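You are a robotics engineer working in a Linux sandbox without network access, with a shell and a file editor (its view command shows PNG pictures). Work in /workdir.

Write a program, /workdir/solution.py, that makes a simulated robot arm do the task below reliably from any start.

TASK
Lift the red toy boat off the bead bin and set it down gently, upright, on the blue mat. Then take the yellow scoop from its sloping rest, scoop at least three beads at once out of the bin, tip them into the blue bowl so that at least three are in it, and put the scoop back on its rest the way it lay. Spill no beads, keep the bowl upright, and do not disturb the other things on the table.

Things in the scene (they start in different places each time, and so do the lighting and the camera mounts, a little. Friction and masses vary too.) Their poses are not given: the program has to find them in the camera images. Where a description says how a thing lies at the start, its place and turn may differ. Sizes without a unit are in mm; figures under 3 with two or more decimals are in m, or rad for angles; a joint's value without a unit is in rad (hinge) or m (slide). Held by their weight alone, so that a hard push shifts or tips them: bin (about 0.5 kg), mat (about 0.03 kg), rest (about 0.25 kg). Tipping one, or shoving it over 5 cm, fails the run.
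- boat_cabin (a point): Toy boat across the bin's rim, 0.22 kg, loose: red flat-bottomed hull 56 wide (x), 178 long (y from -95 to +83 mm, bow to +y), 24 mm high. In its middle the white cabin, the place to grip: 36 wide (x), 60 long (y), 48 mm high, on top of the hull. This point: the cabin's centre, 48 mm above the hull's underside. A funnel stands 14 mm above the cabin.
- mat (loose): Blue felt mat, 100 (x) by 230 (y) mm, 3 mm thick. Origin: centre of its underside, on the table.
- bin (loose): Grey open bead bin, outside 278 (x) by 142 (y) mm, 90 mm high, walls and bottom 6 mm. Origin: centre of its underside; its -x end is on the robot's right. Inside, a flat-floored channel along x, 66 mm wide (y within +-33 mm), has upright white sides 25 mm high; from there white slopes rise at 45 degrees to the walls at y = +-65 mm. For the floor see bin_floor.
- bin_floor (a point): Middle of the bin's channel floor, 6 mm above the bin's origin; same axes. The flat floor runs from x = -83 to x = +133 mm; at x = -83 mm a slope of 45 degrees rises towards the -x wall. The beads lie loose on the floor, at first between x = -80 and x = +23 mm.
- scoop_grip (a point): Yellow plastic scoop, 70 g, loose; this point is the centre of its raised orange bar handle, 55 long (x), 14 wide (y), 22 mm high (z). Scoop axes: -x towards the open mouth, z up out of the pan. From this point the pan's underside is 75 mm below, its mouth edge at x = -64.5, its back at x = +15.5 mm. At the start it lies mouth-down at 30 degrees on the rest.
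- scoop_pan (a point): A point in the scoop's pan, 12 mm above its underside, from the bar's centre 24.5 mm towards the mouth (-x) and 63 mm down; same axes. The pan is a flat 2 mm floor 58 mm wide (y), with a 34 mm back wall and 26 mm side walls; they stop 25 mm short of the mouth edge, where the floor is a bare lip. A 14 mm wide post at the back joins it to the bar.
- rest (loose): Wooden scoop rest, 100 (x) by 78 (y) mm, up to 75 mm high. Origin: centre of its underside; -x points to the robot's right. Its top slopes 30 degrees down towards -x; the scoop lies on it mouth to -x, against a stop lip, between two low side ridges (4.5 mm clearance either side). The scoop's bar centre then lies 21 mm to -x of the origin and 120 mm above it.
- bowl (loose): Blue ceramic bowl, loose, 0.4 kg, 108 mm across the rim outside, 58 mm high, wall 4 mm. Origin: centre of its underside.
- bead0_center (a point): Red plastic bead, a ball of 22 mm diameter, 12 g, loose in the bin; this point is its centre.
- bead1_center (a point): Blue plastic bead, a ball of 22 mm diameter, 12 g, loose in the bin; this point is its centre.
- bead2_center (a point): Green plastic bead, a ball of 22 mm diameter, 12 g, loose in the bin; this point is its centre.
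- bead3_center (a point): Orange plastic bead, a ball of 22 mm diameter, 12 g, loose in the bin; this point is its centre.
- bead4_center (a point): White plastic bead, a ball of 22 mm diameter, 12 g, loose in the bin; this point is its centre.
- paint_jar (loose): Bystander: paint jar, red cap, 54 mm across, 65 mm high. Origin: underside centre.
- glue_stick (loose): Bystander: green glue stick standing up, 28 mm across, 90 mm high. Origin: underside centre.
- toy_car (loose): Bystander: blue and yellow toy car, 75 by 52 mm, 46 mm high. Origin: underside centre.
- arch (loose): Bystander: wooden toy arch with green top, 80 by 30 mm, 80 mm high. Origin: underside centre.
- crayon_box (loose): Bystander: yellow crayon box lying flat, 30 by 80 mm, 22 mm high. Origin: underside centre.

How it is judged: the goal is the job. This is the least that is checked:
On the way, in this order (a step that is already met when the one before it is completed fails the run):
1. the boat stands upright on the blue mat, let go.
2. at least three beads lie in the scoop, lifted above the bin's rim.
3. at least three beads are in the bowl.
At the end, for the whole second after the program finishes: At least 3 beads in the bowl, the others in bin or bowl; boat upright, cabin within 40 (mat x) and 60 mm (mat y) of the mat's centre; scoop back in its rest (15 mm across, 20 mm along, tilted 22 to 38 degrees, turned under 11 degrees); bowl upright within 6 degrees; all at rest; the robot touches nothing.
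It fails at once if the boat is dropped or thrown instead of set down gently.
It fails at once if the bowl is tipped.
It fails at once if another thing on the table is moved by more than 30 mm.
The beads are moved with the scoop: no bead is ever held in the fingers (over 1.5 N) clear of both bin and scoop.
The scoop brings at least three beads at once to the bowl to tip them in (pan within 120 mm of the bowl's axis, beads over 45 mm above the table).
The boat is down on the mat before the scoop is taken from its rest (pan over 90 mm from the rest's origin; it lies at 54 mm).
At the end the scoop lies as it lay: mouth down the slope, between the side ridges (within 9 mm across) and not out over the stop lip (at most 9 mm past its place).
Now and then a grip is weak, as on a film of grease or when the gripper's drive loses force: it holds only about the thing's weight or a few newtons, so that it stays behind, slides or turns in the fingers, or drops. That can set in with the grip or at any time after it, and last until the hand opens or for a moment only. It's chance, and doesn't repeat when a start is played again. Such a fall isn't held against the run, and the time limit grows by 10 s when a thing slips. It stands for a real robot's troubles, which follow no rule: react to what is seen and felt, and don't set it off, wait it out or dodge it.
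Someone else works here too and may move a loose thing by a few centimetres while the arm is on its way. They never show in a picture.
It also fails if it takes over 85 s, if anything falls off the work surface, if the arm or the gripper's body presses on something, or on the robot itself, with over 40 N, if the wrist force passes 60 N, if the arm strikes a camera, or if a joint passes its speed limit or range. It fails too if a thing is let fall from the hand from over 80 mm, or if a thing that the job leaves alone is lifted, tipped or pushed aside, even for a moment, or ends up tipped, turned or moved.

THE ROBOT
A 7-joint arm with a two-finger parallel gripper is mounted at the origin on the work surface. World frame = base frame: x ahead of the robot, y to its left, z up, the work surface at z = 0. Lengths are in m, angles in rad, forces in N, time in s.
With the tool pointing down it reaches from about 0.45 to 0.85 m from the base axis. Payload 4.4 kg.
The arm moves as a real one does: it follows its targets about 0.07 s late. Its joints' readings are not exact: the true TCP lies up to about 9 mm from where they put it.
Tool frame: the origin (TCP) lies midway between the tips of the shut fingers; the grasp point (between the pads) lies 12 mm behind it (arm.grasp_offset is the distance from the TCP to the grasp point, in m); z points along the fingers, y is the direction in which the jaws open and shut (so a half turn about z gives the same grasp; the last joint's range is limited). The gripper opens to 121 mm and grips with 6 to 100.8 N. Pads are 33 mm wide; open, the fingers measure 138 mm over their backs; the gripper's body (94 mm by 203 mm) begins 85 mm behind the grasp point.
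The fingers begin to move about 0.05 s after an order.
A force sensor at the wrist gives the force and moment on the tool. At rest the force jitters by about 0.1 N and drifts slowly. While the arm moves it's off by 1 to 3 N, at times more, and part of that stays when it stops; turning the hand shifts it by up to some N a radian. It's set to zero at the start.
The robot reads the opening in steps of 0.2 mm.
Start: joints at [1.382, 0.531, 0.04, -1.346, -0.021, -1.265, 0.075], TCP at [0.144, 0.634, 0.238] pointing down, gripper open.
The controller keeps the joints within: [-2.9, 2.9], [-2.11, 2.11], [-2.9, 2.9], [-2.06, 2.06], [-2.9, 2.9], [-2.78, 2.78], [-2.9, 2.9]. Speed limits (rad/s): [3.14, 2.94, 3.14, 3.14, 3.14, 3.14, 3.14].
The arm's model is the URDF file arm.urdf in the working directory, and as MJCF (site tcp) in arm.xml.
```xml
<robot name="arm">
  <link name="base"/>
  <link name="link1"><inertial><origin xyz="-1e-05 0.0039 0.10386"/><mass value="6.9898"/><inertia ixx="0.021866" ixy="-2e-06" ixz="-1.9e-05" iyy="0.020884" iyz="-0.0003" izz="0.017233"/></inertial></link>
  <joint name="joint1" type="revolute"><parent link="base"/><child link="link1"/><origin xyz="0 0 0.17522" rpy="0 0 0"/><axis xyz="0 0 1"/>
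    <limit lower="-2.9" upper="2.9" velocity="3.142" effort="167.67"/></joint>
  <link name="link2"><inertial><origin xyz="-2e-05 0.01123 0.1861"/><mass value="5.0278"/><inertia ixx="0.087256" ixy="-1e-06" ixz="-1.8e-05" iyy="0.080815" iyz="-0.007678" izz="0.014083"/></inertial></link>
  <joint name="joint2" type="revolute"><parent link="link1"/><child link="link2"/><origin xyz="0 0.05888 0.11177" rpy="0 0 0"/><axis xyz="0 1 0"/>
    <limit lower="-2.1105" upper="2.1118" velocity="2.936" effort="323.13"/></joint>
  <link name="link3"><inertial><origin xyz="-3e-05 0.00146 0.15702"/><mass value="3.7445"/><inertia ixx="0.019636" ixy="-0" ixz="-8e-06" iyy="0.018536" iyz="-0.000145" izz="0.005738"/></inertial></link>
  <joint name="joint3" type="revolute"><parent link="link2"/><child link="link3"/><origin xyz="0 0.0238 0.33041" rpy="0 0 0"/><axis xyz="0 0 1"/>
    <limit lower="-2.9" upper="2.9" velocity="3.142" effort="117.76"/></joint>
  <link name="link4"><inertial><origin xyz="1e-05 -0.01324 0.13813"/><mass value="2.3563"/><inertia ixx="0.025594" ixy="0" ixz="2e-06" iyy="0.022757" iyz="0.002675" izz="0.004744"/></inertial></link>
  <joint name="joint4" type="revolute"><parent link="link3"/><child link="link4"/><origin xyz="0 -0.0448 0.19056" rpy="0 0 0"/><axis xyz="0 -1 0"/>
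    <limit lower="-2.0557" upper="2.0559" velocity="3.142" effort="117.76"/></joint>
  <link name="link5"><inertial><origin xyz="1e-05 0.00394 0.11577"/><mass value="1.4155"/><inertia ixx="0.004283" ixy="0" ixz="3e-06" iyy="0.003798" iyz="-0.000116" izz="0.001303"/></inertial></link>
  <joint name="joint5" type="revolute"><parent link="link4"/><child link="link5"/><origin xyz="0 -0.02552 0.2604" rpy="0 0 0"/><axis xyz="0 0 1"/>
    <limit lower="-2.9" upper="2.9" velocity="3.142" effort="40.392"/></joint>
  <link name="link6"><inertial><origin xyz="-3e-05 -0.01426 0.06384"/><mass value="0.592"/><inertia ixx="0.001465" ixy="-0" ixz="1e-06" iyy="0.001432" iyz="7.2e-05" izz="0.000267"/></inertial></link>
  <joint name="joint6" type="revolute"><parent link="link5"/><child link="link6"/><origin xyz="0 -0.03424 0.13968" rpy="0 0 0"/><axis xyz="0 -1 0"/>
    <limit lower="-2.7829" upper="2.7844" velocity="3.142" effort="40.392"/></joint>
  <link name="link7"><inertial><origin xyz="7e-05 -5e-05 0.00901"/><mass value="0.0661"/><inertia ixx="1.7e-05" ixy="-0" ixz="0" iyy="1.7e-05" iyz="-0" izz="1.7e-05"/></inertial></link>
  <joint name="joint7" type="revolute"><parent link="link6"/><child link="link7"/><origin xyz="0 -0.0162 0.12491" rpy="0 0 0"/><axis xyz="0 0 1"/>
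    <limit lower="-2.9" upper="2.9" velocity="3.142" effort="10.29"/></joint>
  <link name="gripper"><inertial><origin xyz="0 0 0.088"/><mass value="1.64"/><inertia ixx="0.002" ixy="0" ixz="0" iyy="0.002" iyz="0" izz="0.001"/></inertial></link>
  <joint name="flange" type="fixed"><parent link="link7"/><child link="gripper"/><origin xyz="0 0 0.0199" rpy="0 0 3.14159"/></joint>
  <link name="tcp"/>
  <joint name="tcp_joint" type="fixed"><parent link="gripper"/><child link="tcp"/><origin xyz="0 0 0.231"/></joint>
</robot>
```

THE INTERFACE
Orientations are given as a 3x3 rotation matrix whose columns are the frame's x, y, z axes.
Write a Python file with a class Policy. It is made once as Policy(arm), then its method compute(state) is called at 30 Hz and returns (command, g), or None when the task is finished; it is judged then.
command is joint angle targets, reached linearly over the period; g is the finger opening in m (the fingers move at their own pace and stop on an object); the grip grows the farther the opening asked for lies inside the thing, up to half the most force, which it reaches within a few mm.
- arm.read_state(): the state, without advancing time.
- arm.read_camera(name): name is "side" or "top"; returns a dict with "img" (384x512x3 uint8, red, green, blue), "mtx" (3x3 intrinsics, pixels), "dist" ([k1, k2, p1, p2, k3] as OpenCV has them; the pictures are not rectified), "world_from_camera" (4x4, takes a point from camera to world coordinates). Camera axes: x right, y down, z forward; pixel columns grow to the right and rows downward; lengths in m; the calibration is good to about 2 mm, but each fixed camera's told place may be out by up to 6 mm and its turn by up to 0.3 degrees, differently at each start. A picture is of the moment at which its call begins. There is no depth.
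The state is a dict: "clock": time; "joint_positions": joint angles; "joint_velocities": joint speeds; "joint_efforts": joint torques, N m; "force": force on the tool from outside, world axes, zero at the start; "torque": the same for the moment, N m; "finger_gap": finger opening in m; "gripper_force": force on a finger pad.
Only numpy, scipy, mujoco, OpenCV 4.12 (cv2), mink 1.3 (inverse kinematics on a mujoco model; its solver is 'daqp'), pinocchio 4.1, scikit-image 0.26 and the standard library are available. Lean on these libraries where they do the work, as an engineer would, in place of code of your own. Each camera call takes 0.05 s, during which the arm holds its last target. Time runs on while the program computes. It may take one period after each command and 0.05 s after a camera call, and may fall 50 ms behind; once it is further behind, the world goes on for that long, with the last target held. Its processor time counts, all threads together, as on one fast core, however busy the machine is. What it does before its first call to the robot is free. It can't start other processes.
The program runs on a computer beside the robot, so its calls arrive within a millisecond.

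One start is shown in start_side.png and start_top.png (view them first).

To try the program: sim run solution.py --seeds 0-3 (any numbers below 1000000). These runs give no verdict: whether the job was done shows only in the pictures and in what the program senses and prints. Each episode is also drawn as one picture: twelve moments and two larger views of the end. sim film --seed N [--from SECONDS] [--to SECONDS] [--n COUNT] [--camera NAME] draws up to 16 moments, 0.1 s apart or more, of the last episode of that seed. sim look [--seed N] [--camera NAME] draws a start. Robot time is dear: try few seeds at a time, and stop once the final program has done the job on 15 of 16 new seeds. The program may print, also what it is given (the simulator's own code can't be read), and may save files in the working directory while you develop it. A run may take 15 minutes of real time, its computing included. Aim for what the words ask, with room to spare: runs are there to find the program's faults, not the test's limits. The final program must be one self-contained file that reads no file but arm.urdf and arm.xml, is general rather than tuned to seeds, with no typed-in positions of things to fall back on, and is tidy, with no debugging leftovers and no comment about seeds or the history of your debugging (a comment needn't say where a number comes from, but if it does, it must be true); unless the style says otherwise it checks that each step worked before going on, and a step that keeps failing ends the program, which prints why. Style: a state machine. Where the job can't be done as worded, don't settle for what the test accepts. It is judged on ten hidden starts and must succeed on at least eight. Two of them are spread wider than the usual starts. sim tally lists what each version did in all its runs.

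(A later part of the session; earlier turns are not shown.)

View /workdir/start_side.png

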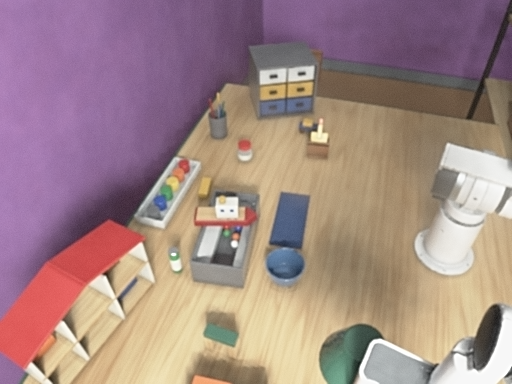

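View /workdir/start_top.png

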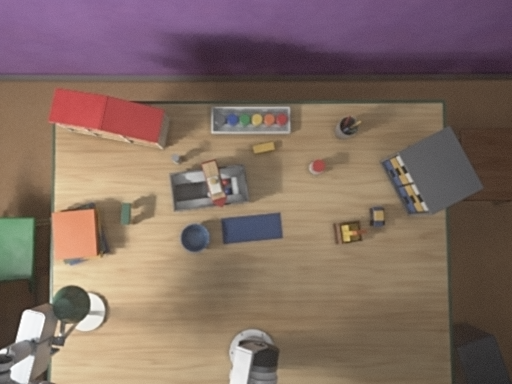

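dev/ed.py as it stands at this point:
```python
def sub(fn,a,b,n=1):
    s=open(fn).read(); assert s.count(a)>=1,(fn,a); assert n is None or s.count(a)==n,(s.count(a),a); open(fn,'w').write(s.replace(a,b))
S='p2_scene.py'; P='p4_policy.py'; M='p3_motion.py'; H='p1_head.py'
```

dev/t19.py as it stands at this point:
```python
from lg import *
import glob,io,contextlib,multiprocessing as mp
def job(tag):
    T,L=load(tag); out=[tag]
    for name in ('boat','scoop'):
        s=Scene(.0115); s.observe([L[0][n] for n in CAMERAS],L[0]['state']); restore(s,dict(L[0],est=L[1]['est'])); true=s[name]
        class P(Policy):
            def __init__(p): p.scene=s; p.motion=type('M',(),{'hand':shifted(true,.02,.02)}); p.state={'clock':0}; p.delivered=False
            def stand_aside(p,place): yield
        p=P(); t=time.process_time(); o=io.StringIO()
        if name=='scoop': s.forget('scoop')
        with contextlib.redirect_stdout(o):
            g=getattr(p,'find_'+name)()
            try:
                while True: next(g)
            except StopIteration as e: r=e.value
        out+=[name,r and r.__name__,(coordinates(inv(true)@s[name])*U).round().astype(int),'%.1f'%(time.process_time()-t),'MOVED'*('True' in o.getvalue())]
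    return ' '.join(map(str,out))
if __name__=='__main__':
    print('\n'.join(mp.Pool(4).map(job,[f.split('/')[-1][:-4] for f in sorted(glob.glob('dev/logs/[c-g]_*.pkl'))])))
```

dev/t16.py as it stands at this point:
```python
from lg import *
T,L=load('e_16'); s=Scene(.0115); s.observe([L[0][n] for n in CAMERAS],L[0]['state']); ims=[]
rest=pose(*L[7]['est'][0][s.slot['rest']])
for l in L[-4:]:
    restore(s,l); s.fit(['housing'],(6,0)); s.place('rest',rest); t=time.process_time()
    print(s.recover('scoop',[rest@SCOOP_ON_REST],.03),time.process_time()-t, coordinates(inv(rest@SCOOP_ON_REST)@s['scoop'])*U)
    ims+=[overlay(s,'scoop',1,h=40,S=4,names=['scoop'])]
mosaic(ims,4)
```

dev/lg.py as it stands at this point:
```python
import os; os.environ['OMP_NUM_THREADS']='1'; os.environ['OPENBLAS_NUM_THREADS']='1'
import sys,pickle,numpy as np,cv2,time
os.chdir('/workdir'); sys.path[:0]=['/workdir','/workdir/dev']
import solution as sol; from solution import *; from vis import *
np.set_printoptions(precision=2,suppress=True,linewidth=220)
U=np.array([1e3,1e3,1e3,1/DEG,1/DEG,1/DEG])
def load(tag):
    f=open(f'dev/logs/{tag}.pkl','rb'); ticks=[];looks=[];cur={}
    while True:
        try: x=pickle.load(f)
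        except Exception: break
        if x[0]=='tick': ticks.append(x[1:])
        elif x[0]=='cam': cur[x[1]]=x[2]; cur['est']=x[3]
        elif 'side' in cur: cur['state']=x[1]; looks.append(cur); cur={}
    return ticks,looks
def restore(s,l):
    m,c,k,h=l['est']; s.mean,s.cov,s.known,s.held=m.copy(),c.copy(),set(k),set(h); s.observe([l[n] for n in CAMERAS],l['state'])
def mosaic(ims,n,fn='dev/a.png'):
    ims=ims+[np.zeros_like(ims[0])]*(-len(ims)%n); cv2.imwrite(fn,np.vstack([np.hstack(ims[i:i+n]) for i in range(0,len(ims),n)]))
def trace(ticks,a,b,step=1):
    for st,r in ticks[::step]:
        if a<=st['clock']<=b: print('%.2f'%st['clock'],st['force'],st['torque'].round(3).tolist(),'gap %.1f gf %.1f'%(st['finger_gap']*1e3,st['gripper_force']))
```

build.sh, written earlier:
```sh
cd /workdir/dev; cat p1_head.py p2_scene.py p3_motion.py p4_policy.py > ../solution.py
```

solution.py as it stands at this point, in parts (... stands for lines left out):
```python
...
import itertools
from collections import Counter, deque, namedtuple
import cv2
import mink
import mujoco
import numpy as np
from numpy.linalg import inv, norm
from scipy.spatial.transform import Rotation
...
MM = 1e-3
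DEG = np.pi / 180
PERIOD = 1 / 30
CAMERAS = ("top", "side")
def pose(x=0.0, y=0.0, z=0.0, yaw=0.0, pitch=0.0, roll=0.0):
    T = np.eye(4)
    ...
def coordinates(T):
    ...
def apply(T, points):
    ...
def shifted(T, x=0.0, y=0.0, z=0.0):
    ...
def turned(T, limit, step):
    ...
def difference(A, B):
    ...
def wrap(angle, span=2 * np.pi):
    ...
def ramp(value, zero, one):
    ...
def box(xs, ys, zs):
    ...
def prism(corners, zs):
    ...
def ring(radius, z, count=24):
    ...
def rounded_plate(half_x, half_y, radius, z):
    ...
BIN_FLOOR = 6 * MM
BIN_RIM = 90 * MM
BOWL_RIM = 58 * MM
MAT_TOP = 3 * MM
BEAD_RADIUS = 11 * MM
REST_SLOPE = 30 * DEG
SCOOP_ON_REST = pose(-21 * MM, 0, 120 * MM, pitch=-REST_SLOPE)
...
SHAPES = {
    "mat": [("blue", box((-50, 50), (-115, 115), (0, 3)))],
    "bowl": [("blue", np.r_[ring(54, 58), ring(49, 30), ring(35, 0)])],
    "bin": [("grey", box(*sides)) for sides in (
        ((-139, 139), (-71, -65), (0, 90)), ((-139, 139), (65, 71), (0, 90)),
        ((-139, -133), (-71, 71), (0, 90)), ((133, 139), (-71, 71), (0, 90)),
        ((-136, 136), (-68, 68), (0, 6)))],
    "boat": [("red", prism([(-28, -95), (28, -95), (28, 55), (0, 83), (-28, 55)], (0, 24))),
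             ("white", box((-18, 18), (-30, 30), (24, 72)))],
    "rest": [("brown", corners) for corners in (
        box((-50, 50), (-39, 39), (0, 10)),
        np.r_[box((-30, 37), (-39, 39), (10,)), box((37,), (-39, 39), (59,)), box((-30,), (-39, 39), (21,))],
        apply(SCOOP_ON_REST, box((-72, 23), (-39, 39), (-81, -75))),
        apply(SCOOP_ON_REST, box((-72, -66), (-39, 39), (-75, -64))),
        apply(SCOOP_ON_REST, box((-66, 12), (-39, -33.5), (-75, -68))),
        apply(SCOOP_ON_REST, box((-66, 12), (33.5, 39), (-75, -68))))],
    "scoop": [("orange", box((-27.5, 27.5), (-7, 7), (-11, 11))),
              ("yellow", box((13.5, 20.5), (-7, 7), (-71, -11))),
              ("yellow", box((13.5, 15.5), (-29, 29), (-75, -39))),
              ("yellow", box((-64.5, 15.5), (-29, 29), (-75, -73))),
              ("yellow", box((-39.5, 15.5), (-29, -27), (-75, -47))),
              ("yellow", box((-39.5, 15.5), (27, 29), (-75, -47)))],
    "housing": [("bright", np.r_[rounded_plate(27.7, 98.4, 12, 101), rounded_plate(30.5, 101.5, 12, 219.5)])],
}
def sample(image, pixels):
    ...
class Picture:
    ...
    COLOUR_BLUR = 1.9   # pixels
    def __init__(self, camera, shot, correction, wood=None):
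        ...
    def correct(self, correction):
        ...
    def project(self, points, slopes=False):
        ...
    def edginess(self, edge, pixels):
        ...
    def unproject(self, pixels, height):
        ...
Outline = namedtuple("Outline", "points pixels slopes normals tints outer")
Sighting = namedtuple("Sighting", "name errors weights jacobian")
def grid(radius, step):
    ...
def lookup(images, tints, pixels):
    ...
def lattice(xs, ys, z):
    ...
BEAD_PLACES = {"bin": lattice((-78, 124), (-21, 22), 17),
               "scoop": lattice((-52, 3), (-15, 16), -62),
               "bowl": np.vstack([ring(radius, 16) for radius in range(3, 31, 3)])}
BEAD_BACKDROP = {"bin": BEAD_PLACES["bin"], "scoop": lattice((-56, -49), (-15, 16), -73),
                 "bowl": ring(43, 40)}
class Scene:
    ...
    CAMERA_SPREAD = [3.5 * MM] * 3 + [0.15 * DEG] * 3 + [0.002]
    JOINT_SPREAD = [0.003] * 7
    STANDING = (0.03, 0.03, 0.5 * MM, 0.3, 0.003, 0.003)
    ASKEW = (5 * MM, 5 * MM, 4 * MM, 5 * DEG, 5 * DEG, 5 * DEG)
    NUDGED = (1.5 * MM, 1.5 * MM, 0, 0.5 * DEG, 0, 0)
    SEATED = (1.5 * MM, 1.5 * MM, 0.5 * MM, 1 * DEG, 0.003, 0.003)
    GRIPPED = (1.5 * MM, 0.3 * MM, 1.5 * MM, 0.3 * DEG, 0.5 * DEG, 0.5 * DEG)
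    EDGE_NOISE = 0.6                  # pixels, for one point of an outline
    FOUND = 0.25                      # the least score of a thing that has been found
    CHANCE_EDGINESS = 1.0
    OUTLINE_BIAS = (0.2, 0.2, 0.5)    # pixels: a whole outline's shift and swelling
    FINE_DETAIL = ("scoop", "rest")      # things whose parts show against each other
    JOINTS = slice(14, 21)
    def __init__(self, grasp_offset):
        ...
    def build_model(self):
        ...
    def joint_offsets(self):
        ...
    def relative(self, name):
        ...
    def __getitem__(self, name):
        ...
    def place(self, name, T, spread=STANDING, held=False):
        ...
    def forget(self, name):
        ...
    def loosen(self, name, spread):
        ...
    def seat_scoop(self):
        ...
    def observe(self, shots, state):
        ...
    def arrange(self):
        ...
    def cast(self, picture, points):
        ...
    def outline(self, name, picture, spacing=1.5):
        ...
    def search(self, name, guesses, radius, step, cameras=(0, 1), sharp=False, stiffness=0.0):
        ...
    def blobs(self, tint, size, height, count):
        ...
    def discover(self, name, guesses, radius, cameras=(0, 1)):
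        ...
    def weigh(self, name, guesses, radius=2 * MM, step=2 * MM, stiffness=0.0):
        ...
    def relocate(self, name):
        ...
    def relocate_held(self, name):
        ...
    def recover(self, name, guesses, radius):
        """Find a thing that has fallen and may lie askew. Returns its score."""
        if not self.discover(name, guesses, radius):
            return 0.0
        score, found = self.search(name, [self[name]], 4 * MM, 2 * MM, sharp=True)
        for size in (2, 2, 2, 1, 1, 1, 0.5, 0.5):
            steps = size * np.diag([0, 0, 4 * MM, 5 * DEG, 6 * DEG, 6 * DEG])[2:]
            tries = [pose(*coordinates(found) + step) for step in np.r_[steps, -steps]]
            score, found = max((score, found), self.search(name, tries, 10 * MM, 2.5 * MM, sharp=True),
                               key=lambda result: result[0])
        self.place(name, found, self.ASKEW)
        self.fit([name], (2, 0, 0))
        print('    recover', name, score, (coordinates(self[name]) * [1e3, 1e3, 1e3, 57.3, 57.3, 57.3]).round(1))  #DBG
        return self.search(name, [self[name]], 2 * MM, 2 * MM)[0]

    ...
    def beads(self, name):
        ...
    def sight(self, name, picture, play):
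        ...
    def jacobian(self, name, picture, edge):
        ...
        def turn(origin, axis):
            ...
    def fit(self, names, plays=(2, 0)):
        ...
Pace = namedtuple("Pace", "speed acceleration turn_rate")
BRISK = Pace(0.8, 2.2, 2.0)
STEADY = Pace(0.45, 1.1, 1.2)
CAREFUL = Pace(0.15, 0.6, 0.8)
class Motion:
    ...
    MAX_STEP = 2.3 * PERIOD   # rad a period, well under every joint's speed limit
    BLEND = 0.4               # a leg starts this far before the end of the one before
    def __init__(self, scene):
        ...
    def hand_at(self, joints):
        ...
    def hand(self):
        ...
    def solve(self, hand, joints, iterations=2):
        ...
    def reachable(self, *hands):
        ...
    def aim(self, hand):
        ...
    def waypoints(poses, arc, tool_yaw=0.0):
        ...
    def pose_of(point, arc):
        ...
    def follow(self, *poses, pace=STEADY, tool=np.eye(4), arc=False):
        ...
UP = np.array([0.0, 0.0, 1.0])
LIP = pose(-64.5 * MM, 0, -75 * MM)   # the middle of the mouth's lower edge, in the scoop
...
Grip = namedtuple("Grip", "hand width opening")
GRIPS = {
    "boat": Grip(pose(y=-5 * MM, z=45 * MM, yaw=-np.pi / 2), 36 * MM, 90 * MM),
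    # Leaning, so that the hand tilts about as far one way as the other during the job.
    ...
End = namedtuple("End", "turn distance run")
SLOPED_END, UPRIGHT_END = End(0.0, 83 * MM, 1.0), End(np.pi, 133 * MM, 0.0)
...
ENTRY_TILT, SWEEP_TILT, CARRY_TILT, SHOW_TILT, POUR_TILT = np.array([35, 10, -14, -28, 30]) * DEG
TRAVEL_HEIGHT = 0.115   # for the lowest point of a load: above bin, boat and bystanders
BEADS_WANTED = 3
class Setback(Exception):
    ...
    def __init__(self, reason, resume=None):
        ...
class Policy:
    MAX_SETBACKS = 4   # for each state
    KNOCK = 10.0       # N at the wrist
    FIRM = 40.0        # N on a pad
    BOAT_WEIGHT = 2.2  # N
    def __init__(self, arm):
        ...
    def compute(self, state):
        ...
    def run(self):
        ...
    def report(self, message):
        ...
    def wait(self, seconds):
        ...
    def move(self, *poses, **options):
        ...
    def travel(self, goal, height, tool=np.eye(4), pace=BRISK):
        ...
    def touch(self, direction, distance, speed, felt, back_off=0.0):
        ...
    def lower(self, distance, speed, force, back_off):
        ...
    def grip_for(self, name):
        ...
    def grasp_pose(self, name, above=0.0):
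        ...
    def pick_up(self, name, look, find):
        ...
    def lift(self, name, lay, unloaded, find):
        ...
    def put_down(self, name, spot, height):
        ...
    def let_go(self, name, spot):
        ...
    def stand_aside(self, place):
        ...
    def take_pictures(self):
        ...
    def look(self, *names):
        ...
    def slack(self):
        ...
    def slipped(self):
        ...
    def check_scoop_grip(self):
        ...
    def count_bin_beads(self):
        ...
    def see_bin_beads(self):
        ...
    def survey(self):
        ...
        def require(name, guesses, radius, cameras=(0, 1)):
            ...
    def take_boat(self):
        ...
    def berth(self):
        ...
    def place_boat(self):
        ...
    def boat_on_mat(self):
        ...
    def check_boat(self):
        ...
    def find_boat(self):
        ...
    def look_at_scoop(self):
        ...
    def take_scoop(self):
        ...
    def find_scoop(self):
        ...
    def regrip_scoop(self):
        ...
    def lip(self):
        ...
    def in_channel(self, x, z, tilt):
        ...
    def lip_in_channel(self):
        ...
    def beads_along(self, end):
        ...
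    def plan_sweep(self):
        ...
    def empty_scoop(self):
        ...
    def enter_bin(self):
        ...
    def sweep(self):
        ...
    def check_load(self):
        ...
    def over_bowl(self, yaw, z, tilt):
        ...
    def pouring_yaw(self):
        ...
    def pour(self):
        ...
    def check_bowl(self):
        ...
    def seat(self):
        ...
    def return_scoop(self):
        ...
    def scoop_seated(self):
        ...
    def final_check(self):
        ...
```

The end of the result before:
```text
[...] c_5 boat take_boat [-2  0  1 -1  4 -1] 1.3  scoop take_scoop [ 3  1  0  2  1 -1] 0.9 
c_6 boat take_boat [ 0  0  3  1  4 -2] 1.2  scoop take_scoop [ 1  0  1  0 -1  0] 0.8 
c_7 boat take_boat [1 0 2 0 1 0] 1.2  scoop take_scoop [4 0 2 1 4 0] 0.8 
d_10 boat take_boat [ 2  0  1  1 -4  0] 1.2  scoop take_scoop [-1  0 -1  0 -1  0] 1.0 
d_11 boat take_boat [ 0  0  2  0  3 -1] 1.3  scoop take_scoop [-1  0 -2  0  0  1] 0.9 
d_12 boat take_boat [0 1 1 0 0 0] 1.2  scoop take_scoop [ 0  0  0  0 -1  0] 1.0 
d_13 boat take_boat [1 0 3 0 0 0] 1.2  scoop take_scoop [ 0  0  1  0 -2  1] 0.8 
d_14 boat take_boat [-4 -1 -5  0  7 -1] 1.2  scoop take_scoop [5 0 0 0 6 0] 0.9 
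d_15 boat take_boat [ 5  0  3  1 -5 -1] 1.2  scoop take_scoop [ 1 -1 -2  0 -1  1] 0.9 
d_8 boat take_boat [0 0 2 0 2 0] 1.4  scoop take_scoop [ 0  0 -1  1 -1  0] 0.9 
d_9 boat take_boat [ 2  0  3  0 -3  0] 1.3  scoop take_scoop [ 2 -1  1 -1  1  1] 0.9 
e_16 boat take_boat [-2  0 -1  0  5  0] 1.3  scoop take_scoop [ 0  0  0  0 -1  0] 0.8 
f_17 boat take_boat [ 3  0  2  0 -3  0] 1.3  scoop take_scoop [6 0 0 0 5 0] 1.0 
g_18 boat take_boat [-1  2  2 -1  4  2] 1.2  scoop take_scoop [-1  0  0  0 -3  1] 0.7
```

```bash
cd /workdir/dev; python - <<'E'
from ed import *
sub(S,'''        score, found = self.search(name, [self[name]], 4 * MM, 2 * MM, sharp=True)
''','''        score, found = as_guessed = self.search(name, turned(self[name], 6 * DEG, 2 * DEG),
                                                6 * MM, 2 * MM, sharp=True)
''')
sub(S,'''        self.place(name, found, self.ASKEW)
''','''        print('    margin', round(score - as_guessed[0], 1), round(score, 1))  #DBG
        if score > as_guessed[0] + 2.5:
            self.place(name, found, self.ASKEW)
        else:
            self.place(name, as_guessed[1])
''')
sub('t19.py',"'MOVED'*","o.getvalue().split('margin')[1].split()[:2],'MOVED'*")
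E
sh build.sh; python t19.py; python t16.py; cat > t20.py <<'E'
from lg import *
ims=[]
for tag,t in (('f_17',30.6),('f_17',48.8),('g_18',25.2),('g_18',43.8),('c_7',59),('e_16',8.4)):
    T,L=load(tag); l=min(L,key=lambda l:abs(l['state']['clock']-t)); s=Scene(.0115); s.observe([L[0][n] for n in CAMERAS],L[0]['state']); restore(s,l); s.fit(['housing'],(6,0)); i=[k for k,x in enumerate(L) if x is l][0]
    name='boat' if tag=='e_16' else 'scoop'; nxt=pose(*L[i+1]['est'][0][s.slot[name]])
    class P(Policy):
        def __init__(p): p.scene=s; p.motion=type('M',(),{'hand':nxt}); p.state={'clock':0}; p.delivered=False
        def stand_aside(p,place): yield
    print(tag,t); list(getattr(P(),'find_'+name)()); ims+=[overlay(s,name,c,h=32,S=5,names=[name]) for c in (0,1)]
mosaic(ims,4)
E
python t20.py
```

View /workdir/dev/a.png

```text
c_4 boat take_boat [0 0 0 0 0 0] 1.2 ['0.5', '6.4']  scoop take_scoop [0 0 0 0 0 0] 0.9 ['0.1', '10.1'] 
c_5 boat take_boat [ 0  0  0 -1  0  0] 1.2 ['0.6', '7.6']  scoop take_scoop [0 0 0 0 0 0] 1.0 ['1.4', '13.3'] 
c_6 boat take_boat [1 1 0 0 0 0] 1.3 ['0.7', '6.9']  scoop take_scoop [-1  0  0  0  0  0] 0.9 ['1.0', '12.2'] 
c_7 boat take_boat [1 0 0 0 0 0] 1.3 ['0.1', '8.0']  scoop take_scoop [0 0 0 0 0 0] 1.0 ['1.5', '10.9'] 
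d_10 boat take_boat [0 0 0 0 0 0] 1.3 ['0.0', '6.8']  scoop take_scoop [0 0 0 0 0 0] 0.9 ['0.2', '11.8'] 
d_11 boat take_boat [1 1 0 0 0 0] 1.3 ['0.3', '7.7']  scoop take_scoop [0 0 0 0 0 0] 0.9 ['0.0', '11.9'] 
d_12 boat take_boat [0 0 0 0 0 0] 1.2 ['0.0', '10.7']  scoop take_scoop [ 0  0  0  0 -1  0] 0.9 ['2.8', '16.8'] 
d_13 boat take_boat [1 0 0 0 0 0] 1.2 ['0.1', '5.6']  scoop take_scoop [0 0 0 0 0 0] 0.7 ['0.2', '11.2'] 
d_14 boat take_boat [-1  0  0  0  0  0] 1.2 ['0.5', '7.8']  scoop take_scoop [0 0 0 0 0 0] 0.9 ['1.1', '10.9'] 
d_15 boat take_boat [-1  0  0  0  0  0] 1.1 ['0.0', '6.3']  scoop take_scoop [ 0 -1  0  0  0  0] 0.9 ['1.1', '11.0'] 
d_8 boat take_boat [1 0 0 0 0 0] 1.3 ['0.0', '10.0']  scoop take_scoop [0 0 0 0 0 0] 0.9 ['1.3', '12.4'] 
d_9 boat take_boat [0 0 0 0 0 0] 1.2 ['0.6', '8.0']  scoop take_scoop [ 2  0  1 -1  1  1] 0.8 ['3.8', '13.6'] 
e_16 boat take_boat [0 0 0 0 0 0] 1.2 ['0.4', '9.6']  scoop take_scoop [ 0  0  0  0 -1  0] 0.7 ['3.5', '15.2'] 
f_17 boat take_boat [0 0 0 0 0 0] 1.2 ['0.1', '9.7']  scoop take_scoop [0 0 0 0 0 0] 1.0 ['1.1', '10.6'] 
g_18 boat take_boat [0 0 0 0 0 0] 1.2 ['0.6', '10.2']  scoop take_scoop [0 0 0 0 0 0] 0.7 ['1.2', '10.6'] 
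    margin 2.4 8.9
    recover scoop 8.882139587402344 [540.8 247.5 120.  101.8 -29.9  -0.1]
0.3922765046647451 0.290514609 [-19.44   4.16  11.23   0.41   0.     0.22]
    margin 1.9 8.5
    recover scoop 8.497228240966797 [541.1 247.9 120.  102.7 -29.9  -0.1]
0.393038319606407 0.28136364 [-19.11   3.78  11.05   1.21  -0.02   0.73]
    margin 2.1 9.0
    recover scoop 8.967919158935548 [540.6 247.5 120.  102.1 -29.9  -0.1]
0.394347614966906 0.29591327 [-19.36   4.33  11.19   0.65   0.     0.37]
    margin 2.1 8.9
    recover scoop 8.943397521972656 [540.9 248.1 120.  102.7 -29.9  -0.1]
0.4005824444340725 0.29010808 [-18.94   3.93  10.96   1.2    0.     0.73]
f_17 30.6
    reloc bin 0.79 21.7 21.5 [0. 0.] False
    reloc rest 0.51 6.7 6.7 [0. 0.] False
    margin 9.0 7.9
    recover scoop 7.887272644042969 [556.7 -68.9  87.9 102.3   0.5 -24.9]
f_17 48.8
    reloc bin 0.8 23.1 23.1 [0. 0.] False
    reloc rest 0.44 5.7 5.7 [0. 0.] False
    margin 0.9 10.8
    recover scoop 10.770998001098633 [569.2  24.7  86.6 100.   20.   -0.1]
g_18 25.2
    reloc bin 0.74 23.9 24.1 [0. 0.] False
    reloc rest 0.51 7.3 7.5 [0. 0.] False
    margin 0.0 7.7
    recover scoop 7.680996322631836 [663.9  64.4  87.   80.2  20.    0.1]
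g_18 43.8
    reloc bin 0.74 24.6 24.6 [0. 0.] False
    reloc rest 0.52 7.2 7.3 [0. 0.] False
    margin 3.5 7.2
    recover scoop 7.173112869262695 [673.7 119.8  83.1  82.7   2.1   3.7]
c_7 59
    reloc bin 0.74 23.6 23.6 [0. 0.] False
    reloc rest 0.23 -4.0 3.5 [0.01 0.26] True
    margin 0.0 5.2
    recover scoop 5.241233062744141 [ 578.1 -272.7  119.2   92.1  -30.1   -0.1]
e_16 8.4
    reloc bin 0.74 25.2 24.8 [0. 0.] False
    reloc mat 0.7 -4.3 31.1 [0.02 0.  ] True
    margin 6.6 17.3
    recover boat 17.313692474365233 [ 407.3  140.7    7.4 -178.9   -0.1    0.6]
```

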